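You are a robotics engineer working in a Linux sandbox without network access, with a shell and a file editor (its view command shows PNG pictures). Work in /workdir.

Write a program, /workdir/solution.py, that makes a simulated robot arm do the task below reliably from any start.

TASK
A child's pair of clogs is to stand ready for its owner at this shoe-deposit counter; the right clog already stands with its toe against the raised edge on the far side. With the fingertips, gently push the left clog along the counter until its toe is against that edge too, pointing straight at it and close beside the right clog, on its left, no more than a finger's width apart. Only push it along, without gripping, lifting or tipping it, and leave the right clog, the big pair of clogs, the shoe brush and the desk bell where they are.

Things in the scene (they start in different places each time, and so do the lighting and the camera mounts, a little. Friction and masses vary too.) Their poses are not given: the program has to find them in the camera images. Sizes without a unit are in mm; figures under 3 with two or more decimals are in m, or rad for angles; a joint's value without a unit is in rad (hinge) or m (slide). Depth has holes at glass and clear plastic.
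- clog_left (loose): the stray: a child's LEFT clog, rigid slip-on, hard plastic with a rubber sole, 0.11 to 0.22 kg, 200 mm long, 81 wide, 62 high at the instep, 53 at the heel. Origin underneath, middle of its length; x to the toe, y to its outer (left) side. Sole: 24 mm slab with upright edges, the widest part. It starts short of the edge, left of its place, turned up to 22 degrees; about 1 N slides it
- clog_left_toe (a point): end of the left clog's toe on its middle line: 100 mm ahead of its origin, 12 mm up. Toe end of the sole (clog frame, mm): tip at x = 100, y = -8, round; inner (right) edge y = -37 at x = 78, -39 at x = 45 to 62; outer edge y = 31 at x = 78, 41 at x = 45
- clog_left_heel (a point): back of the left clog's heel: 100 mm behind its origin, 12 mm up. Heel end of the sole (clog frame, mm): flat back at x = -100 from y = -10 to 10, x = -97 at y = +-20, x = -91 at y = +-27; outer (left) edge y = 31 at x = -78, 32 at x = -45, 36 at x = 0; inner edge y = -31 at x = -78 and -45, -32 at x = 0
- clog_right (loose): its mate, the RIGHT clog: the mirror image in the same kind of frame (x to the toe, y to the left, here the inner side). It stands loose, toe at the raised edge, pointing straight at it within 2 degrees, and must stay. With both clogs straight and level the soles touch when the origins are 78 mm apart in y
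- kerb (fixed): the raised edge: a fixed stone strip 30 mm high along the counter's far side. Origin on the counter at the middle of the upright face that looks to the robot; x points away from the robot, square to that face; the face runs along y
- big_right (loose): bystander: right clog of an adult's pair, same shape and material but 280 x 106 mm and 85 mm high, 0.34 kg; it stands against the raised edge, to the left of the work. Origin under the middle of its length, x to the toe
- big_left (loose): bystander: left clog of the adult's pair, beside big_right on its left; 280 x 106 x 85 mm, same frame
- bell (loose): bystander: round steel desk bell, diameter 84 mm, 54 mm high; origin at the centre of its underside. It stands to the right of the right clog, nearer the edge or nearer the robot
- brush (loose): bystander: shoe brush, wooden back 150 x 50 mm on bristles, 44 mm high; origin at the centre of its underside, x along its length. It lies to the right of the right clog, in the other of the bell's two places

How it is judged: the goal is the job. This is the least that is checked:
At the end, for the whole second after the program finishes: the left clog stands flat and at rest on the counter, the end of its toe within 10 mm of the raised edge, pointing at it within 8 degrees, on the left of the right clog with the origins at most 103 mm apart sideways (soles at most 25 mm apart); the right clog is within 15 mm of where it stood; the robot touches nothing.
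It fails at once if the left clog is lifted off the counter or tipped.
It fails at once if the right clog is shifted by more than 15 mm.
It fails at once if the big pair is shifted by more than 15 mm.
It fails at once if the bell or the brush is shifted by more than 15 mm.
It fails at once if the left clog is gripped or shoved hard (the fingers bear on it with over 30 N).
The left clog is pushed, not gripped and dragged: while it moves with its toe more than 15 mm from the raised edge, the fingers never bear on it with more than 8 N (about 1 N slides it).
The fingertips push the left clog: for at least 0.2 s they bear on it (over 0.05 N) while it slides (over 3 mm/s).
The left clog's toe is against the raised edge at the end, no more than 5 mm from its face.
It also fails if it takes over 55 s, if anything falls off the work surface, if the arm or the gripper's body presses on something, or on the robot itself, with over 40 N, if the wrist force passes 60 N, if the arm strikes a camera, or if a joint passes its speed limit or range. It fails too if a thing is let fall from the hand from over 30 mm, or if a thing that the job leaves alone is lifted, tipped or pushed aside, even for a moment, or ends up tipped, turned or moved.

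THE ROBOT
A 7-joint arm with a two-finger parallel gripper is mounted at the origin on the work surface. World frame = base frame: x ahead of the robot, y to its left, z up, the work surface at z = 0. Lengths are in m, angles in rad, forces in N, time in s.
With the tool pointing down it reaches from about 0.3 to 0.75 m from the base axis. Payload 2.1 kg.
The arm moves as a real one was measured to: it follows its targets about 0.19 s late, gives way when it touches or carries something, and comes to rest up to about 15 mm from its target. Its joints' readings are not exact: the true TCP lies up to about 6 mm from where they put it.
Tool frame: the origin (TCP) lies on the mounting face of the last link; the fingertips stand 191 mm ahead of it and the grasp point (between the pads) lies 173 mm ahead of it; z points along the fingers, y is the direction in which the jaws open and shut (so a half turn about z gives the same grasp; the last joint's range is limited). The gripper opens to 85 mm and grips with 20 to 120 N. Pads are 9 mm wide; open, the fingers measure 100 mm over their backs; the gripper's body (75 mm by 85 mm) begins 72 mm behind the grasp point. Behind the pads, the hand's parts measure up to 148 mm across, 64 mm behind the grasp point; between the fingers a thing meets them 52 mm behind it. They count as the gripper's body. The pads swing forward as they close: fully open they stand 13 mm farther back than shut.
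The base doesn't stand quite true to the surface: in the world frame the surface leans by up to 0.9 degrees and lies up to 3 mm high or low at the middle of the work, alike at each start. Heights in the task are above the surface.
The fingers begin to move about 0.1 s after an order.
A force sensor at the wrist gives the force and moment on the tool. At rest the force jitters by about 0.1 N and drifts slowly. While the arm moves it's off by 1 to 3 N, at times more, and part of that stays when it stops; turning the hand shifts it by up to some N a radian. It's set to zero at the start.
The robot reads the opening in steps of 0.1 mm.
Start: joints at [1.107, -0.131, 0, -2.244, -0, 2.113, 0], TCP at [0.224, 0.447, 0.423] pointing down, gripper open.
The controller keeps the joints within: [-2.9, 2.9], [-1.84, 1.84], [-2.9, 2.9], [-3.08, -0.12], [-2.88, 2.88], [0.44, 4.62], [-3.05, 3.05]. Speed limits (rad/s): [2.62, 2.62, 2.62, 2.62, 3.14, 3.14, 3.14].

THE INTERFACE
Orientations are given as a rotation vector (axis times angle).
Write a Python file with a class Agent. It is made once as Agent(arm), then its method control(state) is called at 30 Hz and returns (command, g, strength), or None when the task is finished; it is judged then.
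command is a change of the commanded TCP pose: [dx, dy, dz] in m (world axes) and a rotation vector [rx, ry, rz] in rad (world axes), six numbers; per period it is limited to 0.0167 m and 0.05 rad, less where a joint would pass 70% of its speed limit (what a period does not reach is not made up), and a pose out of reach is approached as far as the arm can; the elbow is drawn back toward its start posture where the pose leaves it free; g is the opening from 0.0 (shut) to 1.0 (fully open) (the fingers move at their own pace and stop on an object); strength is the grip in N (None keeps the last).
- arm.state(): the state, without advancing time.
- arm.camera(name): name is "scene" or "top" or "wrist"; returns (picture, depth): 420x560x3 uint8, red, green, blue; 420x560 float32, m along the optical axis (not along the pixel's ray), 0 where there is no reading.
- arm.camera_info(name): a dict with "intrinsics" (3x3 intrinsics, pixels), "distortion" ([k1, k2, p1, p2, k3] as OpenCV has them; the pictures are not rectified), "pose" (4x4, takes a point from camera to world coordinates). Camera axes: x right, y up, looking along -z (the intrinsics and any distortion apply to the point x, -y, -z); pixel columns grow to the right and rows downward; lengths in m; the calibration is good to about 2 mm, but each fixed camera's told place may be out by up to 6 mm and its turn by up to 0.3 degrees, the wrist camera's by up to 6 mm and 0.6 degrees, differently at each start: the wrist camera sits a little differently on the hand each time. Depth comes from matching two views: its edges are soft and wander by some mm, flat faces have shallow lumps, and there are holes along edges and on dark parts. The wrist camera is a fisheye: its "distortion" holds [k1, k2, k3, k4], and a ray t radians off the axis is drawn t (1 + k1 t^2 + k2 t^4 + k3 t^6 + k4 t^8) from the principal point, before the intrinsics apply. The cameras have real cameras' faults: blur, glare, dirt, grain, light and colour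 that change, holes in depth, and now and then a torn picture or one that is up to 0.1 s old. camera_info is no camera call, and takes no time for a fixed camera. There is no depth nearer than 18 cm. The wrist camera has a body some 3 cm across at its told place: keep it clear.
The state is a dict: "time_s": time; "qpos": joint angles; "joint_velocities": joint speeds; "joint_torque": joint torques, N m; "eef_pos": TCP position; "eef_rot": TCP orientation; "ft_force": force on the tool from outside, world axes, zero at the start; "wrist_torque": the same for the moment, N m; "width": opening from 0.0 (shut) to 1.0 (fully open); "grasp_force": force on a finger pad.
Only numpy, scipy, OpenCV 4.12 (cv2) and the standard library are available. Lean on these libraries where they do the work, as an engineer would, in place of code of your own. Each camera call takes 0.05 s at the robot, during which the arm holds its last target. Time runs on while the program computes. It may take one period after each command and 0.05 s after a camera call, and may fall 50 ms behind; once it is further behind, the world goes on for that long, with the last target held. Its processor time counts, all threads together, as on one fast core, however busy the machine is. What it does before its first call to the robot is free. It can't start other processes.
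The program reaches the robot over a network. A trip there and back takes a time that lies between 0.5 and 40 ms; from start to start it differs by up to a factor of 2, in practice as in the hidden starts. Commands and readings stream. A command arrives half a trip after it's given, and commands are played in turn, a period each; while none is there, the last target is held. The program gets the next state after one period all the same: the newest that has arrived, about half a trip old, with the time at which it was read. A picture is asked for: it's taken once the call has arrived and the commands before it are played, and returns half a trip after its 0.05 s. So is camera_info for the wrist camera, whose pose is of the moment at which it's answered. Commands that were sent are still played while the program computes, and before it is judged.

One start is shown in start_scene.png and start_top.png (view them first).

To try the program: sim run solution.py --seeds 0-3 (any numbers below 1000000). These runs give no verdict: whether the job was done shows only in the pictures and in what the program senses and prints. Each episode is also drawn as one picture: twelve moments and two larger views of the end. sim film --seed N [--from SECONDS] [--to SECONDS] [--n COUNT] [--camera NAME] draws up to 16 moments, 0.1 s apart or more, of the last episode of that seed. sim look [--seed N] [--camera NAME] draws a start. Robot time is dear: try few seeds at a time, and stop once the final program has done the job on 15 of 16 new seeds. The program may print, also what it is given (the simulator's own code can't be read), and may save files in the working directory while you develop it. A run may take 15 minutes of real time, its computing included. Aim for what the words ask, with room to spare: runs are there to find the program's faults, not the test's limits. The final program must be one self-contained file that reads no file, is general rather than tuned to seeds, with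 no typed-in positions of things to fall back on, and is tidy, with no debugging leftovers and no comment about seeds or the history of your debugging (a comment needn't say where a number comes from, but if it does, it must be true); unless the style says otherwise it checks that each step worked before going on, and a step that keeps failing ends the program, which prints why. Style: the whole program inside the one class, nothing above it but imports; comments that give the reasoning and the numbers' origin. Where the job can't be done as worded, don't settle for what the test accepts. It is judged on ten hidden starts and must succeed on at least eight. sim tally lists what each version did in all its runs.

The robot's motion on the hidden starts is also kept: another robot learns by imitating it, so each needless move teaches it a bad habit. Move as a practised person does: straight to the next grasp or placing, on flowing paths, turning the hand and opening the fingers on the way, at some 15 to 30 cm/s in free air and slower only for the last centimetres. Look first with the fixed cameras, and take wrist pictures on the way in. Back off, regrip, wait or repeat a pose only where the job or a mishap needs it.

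View /workdir/start_scene.png

View /workdir/start_top.png

```bash
cd /workdir; ls -la; sim --help; sim run --help; sim film --help; sim look --help; nproc; python3 -c "import numpy,scipy,cv2;print(numpy.__version__,scipy.__version__,cv2.__version__)"; python3 -c "import matplotlib"
```

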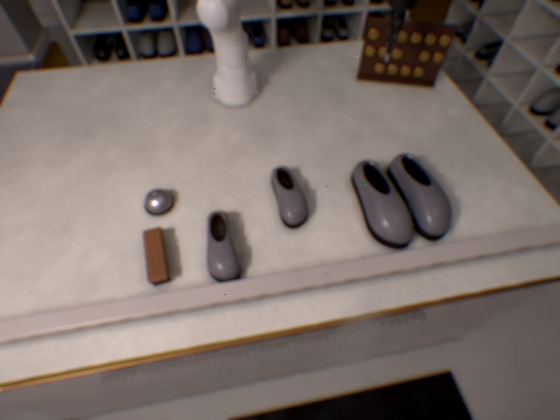

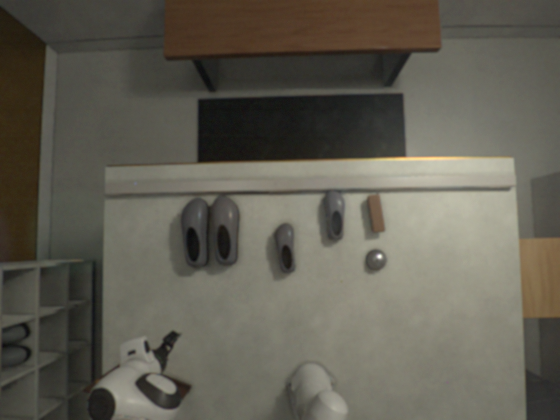

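```text
total 492
drwxr-xr-x  3 agent agent   4096 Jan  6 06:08 .
drwxr-xr-x 23 root  root    4096 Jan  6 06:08 ..
drwxr-xr-x  2 agent agent   4096 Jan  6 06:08 pics
-rw-r--r--  1 agent agent 234749 Jan  1  1970 start_scene.png
-rw-r--r--  1 agent agent 251454 Jan  1  1970 start_top.png
usage: sim [-h] {run,look,film,tally} ...

positional arguments:
  {run,look,film,tally}

options:
  -h, --help            show this help message and exit
usage: sim run [-h] [--seeds SEEDS] [--film] program

positional arguments:
  program

options:
  -h, --help     show this help message and exit
  --seeds SEEDS
  --film
usage: sim film [-h] [--seed SEED] [--from START] [--to STOP] [--n N]
                [--camera CAMERA]

options:
  -h, --help       show this help message and exit
  --seed SEED
  --from START
  --to STOP
  --n N
  --camera CAMERA
usage: sim look [-h] [--seed SEED] [--camera CAMERA]

options:
  -h, --help       show this help message and exit
  --seed SEED
  --camera CAMERA
4
2.3.5 1.16.1 4.12.0
Traceback (most recent call last):
  File "<string>", line 1, in <module>
    import matplotlib
ModuleNotFoundError: No module named 'matplotlib'
```

```bash
cd /workdir; mkdir -p data; cat > grab.py <<'E'
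import numpy as np, pickle, time, os
class Agent:
    def __init__(s, arm):
        s.arm=arm
    def control(s, st):
        d={'state':st}
        for n in ('scene','top','wrist'):
            d[n]=[s.arm.camera(n) for _ in range(3)]
            d[n+'_info']=s.arm.camera_info(n)
        k=len(os.listdir('data'))
        pickle.dump(d,open(f'data/g{k}.pkl','wb'))
        if k==0:
            print(st)
        for n in ('scene','top','wrist'): print(n,d[n+'_info'])
        return None
E
sim run grab.py --seeds 0-5; ls data pics; sim look --seed 1 --camera wrist
```

```text
seed 0: ran (2.0 s)
  peaks (forces smoothed over 0.04 s; joint_speed as a share of its limit): {'wrist_N': 0.04, 'joint_speed': 0.0}
  printed:
    scene {'intrinsics': array([[341.29375,   0.     , 281.18875],
           [  0.     , 340.9525 , 210.34875],
           [  0.     ,   0.     ,   1.     ]]), 'distortion': array([-5.334e-02,  6.130e-02,  9.000e-05,  2.300e-04, -2.032e-02]), 'pose': array([[ 0.26437427, -0.76597405,  0.58599488,  1.12718327],
           [ 0.96436495,  0.20346121, -0.16912652, -0.09399284],
           [ 0.01031929,  0.60982563,  0.79246843,  0.7628039 ],
           [ 0.        ,  0.        ,  0.        ,  1.        ]])}
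    top {'intrinsics': array([[290.75,   0.  , 285.  ],
           [  0.  , 290.75, 228.  ],
           [  0.  ,   0.  ,   1.  ]]), 'distortion': array([-0.0284,  0.    ,  0.    ,  0.    ,  0.    ]), 'pose': array([[ 0.01110242,  0.99770402, -0.06680884,  0.52031435],
           [-0.99991824,  0.01065352, -0.00707167,  0.05785555],
           [-0.00634368,  0.06688189,  0.99774073,  1.19316135],
           [ 0.        ,  0.        ,  0.        ,  1.        ]])}
    wrist {'intrinsics': array([[366.8875,   0.    , 279.5   ],
           [  0.    , 366.625 , 209.5   ],
           [  0.    ,   0.    ,   1.    ]]), 'distortion': array([-0.012,  0.   ,  0.   ,  0.   ]), 'pose': array([[-8.94968781e-01, -4.33589322e-01, -1.05029427e-01,
             1.91166548e-01],
           [ 4.46128473e-01, -8.70085732e-01, -2.09571477e-01,
             3.86971919e-01],
           [-5.16651176e-04, -2.34416548e-01,  9.72136109e-01,
             4.01899727e-01],
           [ 0.00000000e+00,  0.00000000e+00,  0.00000000e+00,
             1.00000000e+00]])}
seed 1: ran (2.06 s)
  peaks (forces smoothed over 0.04 s; joint_speed as a share of its limit): {'wrist_N': 0.04, 'joint_speed': 0.0}
  printed:
    scene {'intrinsics': array([[341.29375,   0.     , 281.18875],
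           [  0.     , 340.9525 , 210.34875],
           [  0.     ,   0.     ,   1.     ]]), 'distortion': array([-5.334e-02,  6.130e-02,  9.000e-05,  2.300e-04, -2.032e-02]), 'pose': array([[ 0.26536482, -0.78988725,  0.55286494,  1.1113355 ],
           [ 0.96412939,  0.22096827, -0.14706305, -0.07324754],
           [-0.00600238,  0.57205869,  0.82019072,  0.76339585],
           [ 0.        ,  0.        ,  0.        ,  1.        ]])}
    top {'intrinsics': array([[290.75,   0.  , 285.  ],
           [  0.  , 290.75, 228.  ],
           [  0.  ,   0.  ,   1.  ]]), 'distortion': array([-0.0284,  0.    ,  0.    ,  0.    ,  0.    ]), 'pose': array([[ 0.01437522,  0.99747604, -0.0695334 ,  0.51962537],
           [-0.9997044 ,  0.01570135,  0.01856312,  0.07862838],
           [ 0.01960803,  0.06924599,  0.9974069 ,  1.17516203],
           [ 0.        ,  0.        ,  0.        ,  1.        ]])}
    wrist {'intrinsics': array([[366.8875,   0.    , 279.5   ],
           [  0.    , 366.625 , 209.5   ],
           [  0.    ,   0.    ,   1.    ]]), 'distortion': array([-0.012,  0.   ,  0.   ,  0.   ]), 'pose': array([[-8.94968827e-01, -4.33589186e-01, -1.05029600e-01,
             1.91163649e-01],
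           [ 4.46128381e-01, -8.70085694e-01, -2.09571833e-01,
             3.86973792e-01],
           [-5.16671806e-04, -2.34416943e-01,  9.72136014e-01,
             4.01900182e-01],
           [ 0.00000000e+00,  0.00000000e+00,  0.00000000e+00,
             1.00000000e+00]])}
seed 2: ran (2.07 s)
  peaks (forces smoothed over 0.04 s; joint_speed as a share of its limit): {'wrist_N': 0.04, 'joint_speed': 0.0}
  printed:
    {'time_s': 0.0, 'qpos': array([ 1.10700308e+00, -1.32293760e-01,  1.55520244e-06, -2.24855604e+00,
           -1.78294912e-06,  2.11274787e+00,  4.74248222e-07]), 'joint_velocities': array([ 5.09475086e-04,  4.95345654e-04,  3.21729778e-04, -2.75695033e-04,
            4.84866291e-04,  4.35012074e-04, -6.58661438e-05]), 'joint_torque': array([ -0.13942087, -26.62555184,  -0.26926744,  23.68929403,
             0.68544119,   2.55125153,   0.03811141]), 'eef_pos': array([0.22313354, 0.44610621, 0.42108913]), 'eef_rot': array([ 2.67094114,  1.6504673 , -0.00469197]), 'ft_force': array([0., 0., 0.]), 'wrist_torque': array([ 0.00067529,  0.00352302, -0.00191877]), 'grasp_force': 0.0, 'width': 1.0004215456674472}
    scene {'intrinsics': array([[341.29375,   0.     , 281.18875],
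           [  0.     , 340.9525 , 210.34875],
           [  0.     ,   0.     ,   1.     ]]), 'distortion': array([-5.334e-02,  6.130e-02,  9.000e-05,  2.300e-04, -2.032e-02]), 'pose': array([[ 0.2635248 , -0.77825596,  0.56997573,  1.09968994],
           [ 0.96451116,  0.20245508, -0.16949975, -0.06772602],
           [ 0.01651971,  0.59441534,  0.8039885 ,  0.75754464],
           [ 0.        ,  0.        ,  0.        ,  1.        ]])}
    top {'intrinsics': array([[290.75,   0.  , 285.  ],
           [  0.  , 290.75, 228.  ],
           [  0.  ,   0.  ,   1.  ]]), 'distortion': array([-0.0284,  0.    ,  0.    ,  0.    ,  0.    ]), 'pose': array([[ 2.28354986e-03,  9.98057034e-01, -6.22651025e-02,
             5.17447455e-01],
           [-9.99343159e-01,  2.56878963e-05, -3.62387895e-02,
             4.99634205e-02],
           [-3.61667793e-02,  6.23069573e-02,  9.97401528e-01,
             1.17626025e+00],
           [ 0.00000000e+00,  0.00000000e+00,  0.00000000e+00,
             1.00000000e+00]])}
    wrist {'intrinsics': array([[366.8875,   0.    , 279.5   ],
           [  0.    , 366.625 , 209.5   ],
           [  0.    ,   0.    ,   1.    ]]), 'distortion': array([-0.012,  0.   ,  0.   ,  0.   ]), 'pose': array([[-8.94968880e-01, -4.33589104e-01, -1.05029484e-01,
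             1.91160939e-01],
           [ 4.46128273e-01, -8.70085800e-01, -2.09571621e-01,
             3.86973740e-01],
           [-5.16691304e-04, -2.34416701e-01,  9.72136072e-01,
             4.01899921e-01],
           [ 0.00000000e+00,  0.00000000e+00,  0.00000000e+00,
             1.00000000e+00]])}
seed 3: ran (2.12 s)
  peaks (forces smoothed over 0.04 s; joint_speed as a share of its limit): {'wrist_N': 0.04, 'joint_speed': 0.0}
  printed:
    scene {'intrinsics': array([[341.29375,   0.     , 281.18875],
           [  0.     , 340.9525 , 210.34875],
           [  0.     ,   0.     ,   1.     ]]), 'distortion': array([-5.334e-02,  6.130e-02,  9.000e-05,  2.300e-04, -2.032e-02]), 'pose': array([[ 0.23482158, -0.77691606,  0.58417486,  1.11669894],
           [ 0.97203723,  0.18671658, -0.14240977, -0.06793965],
           [ 0.00156531,  0.6012806 ,  0.79903642,  0.75817905],
           [ 0.        ,  0.        ,  0.        ,  1.        ]])}
    top {'intrinsics': array([[290.75,   0.  , 285.  ],
           [  0.  , 290.75, 228.  ],
           [  0.  ,   0.  ,   1.  ]]), 'distortion': array([-0.0284,  0.    ,  0.    ,  0.    ,  0.    ]), 'pose': array([[ 0.01492489,  0.99953664, -0.02652842,  0.54644095],
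           [-0.99982748,  0.01462534, -0.01145016,  0.04627197],
           [-0.01105686,  0.02669473,  0.99958248,  1.20907305],
           [ 0.        ,  0.        ,  0.        ,  1.        ]])}
    wrist {'intrinsics': array([[366.8875,   0.    , 279.5   ],
           [  0.    , 366.625 , 209.5   ],
           [  0.    ,   0.    ,   1.    ]]), 'distortion': array([-0.012,  0.   ,  0.   ,  0.   ]), 'pose': array([[-8.94968949e-01, -4.33588938e-01, -1.05029577e-01,
             1.91165377e-01],
           [ 4.46128135e-01, -8.70085850e-01, -2.09571710e-01,
             3.86973221e-01],
           [-5.16773348e-04, -2.34416823e-01,  9.72136043e-01,
             4.01900040e-01],
           [ 0.00000000e+00,  0.00000000e+00,  0.00000000e+00,
             1.00000000e+00]])}
seed 4: ran (2.14 s)
  peaks (forces smoothed over 0.04 s; joint_speed as a share of its limit): {'wrist_N': 0.04, 'joint_speed': 0.0}
  printed:
    scene {'intrinsics': array([[341.29375,   0.     , 281.18875],
           [  0.     , 340.9525 , 210.34875],
           [  0.     ,   0.     ,   1.     ]]), 'distortion': array([-5.334e-02,  6.130e-02,  9.000e-05,  2.300e-04, -2.032e-02]), 'pose': array([[ 0.21695116, -0.74800798,  0.62722904,  1.14018311],
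           [ 0.97605475,  0.1558258 , -0.15177434, -0.07725925],
           [ 0.01578995,  0.6451375 ,  0.76390332,  0.75235363],
           [ 0.        ,  0.        ,  0.        ,  1.        ]])}
    top {'intrinsics': array([[290.75,   0.  , 285.  ],
           [  0.  , 290.75, 228.  ],
           [  0.  ,   0.  ,   1.  ]]), 'distortion': array([-0.0284,  0.    ,  0.    ,  0.    ,  0.    ]), 'pose': array([[-0.02732486,  0.99749116, -0.06530498,  0.53637865],
           [-0.99959808, -0.02775924, -0.00575339,  0.04932584],
           [-0.00755177,  0.06512152,  0.99784877,  1.1987454 ],
           [ 0.        ,  0.        ,  0.        ,  1.        ]])}
    wrist {'intrinsics': array([[366.8875,   0.    , 279.5   ],
           [  0.    , 366.625 , 209.5   ],
           [  0.    ,   0.    ,   1.    ]]), 'distortion': array([-0.012,  0.   ,  0.   ,  0.   ]), 'pose': array([[-8.94968893e-01, -4.33589065e-01, -1.05029541e-01,
             1.91163130e-01],
           [ 4.46128249e-01, -8.70085750e-01, -2.09571881e-01,
             3.86974198e-01],
           [-5.16631117e-04, -2.34416960e-01,  9.72136010e-01,
             4.01900253e-01],
           [ 0.00000000e+00,  0.00000000e+00,  0.00000000e+00,
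             1.00000000e+00]])}
seed 5: ran (2.15 s)
  peaks (forces smoothed over 0.04 s; joint_speed as a share of its limit): {'wrist_N': 0.04, 'joint_speed': 0.0}
  printed:
    scene {'intrinsics': array([[341.29375,   0.     , 281.18875],
           [  0.     , 340.9525 , 210.34875],
           [  0.     ,   0.     ,   1.     ]]), 'distortion': array([-5.334e-02,  6.130e-02,  9.000e-05,  2.300e-04, -2.032e-02]), 'pose': array([[ 0.23676379, -0.76841759,  0.59453959,  1.13934745],
           [ 0.97156517,  0.18599469, -0.14651651, -0.07278671],
           [ 0.00200466,  0.61232376,  0.79060457,  0.7594632 ],
           [ 0.        ,  0.        ,  0.        ,  1.        ]])}
    top {'intrinsics': array([[290.75,   0.  , 285.  ],
           [  0.  , 290.75, 228.  ],
           [  0.  ,   0.  ,   1.  ]]), 'distortion': array([-0.0284,  0.    ,  0.    ,  0.    ,  0.    ]), 'pose': array([[-6.90252529e-03,  9.98360257e-01, -5.68256289e-02,
             5.23549206e-01],
           [-9.99976014e-01, -6.85889292e-03,  9.62833595e-04,
             5.75125538e-02],
           [ 5.71493891e-04,  5.68309119e-02,  9.98383654e-01,
             1.20650844e+00],
           [ 0.00000000e+00,  0.00000000e+00,  0.00000000e+00,
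             1.00000000e+00]])}
    wrist {'intrinsics': array([[366.8875,   0.    , 279.5   ],
           [  0.    , 366.625 , 209.5   ],
           [  0.    ,   0.    ,   1.    ]]), 'distortion': array([-0.012,  0.   ,  0.   ,  0.   ]), 'pose': array([[-8.94968841e-01, -4.33589160e-01, -1.05029591e-01,
             1.91162913e-01],
           [ 4.46128353e-01, -8.70085730e-01, -2.09571743e-01,
             3.86972727e-01],
           [-5.16712624e-04, -2.34416858e-01,  9.72136035e-01,
             4.01899794e-01],
           [ 0.00000000e+00,  0.00000000e+00,  0.00000000e+00,
             1.00000000e+00]])}
6 run
data:
g0.pkl
g1.pkl
g2.pkl
g3.pkl
g4.pkl
g5.pkl

pics:
picture: /workdir/pics/look_1.png
```

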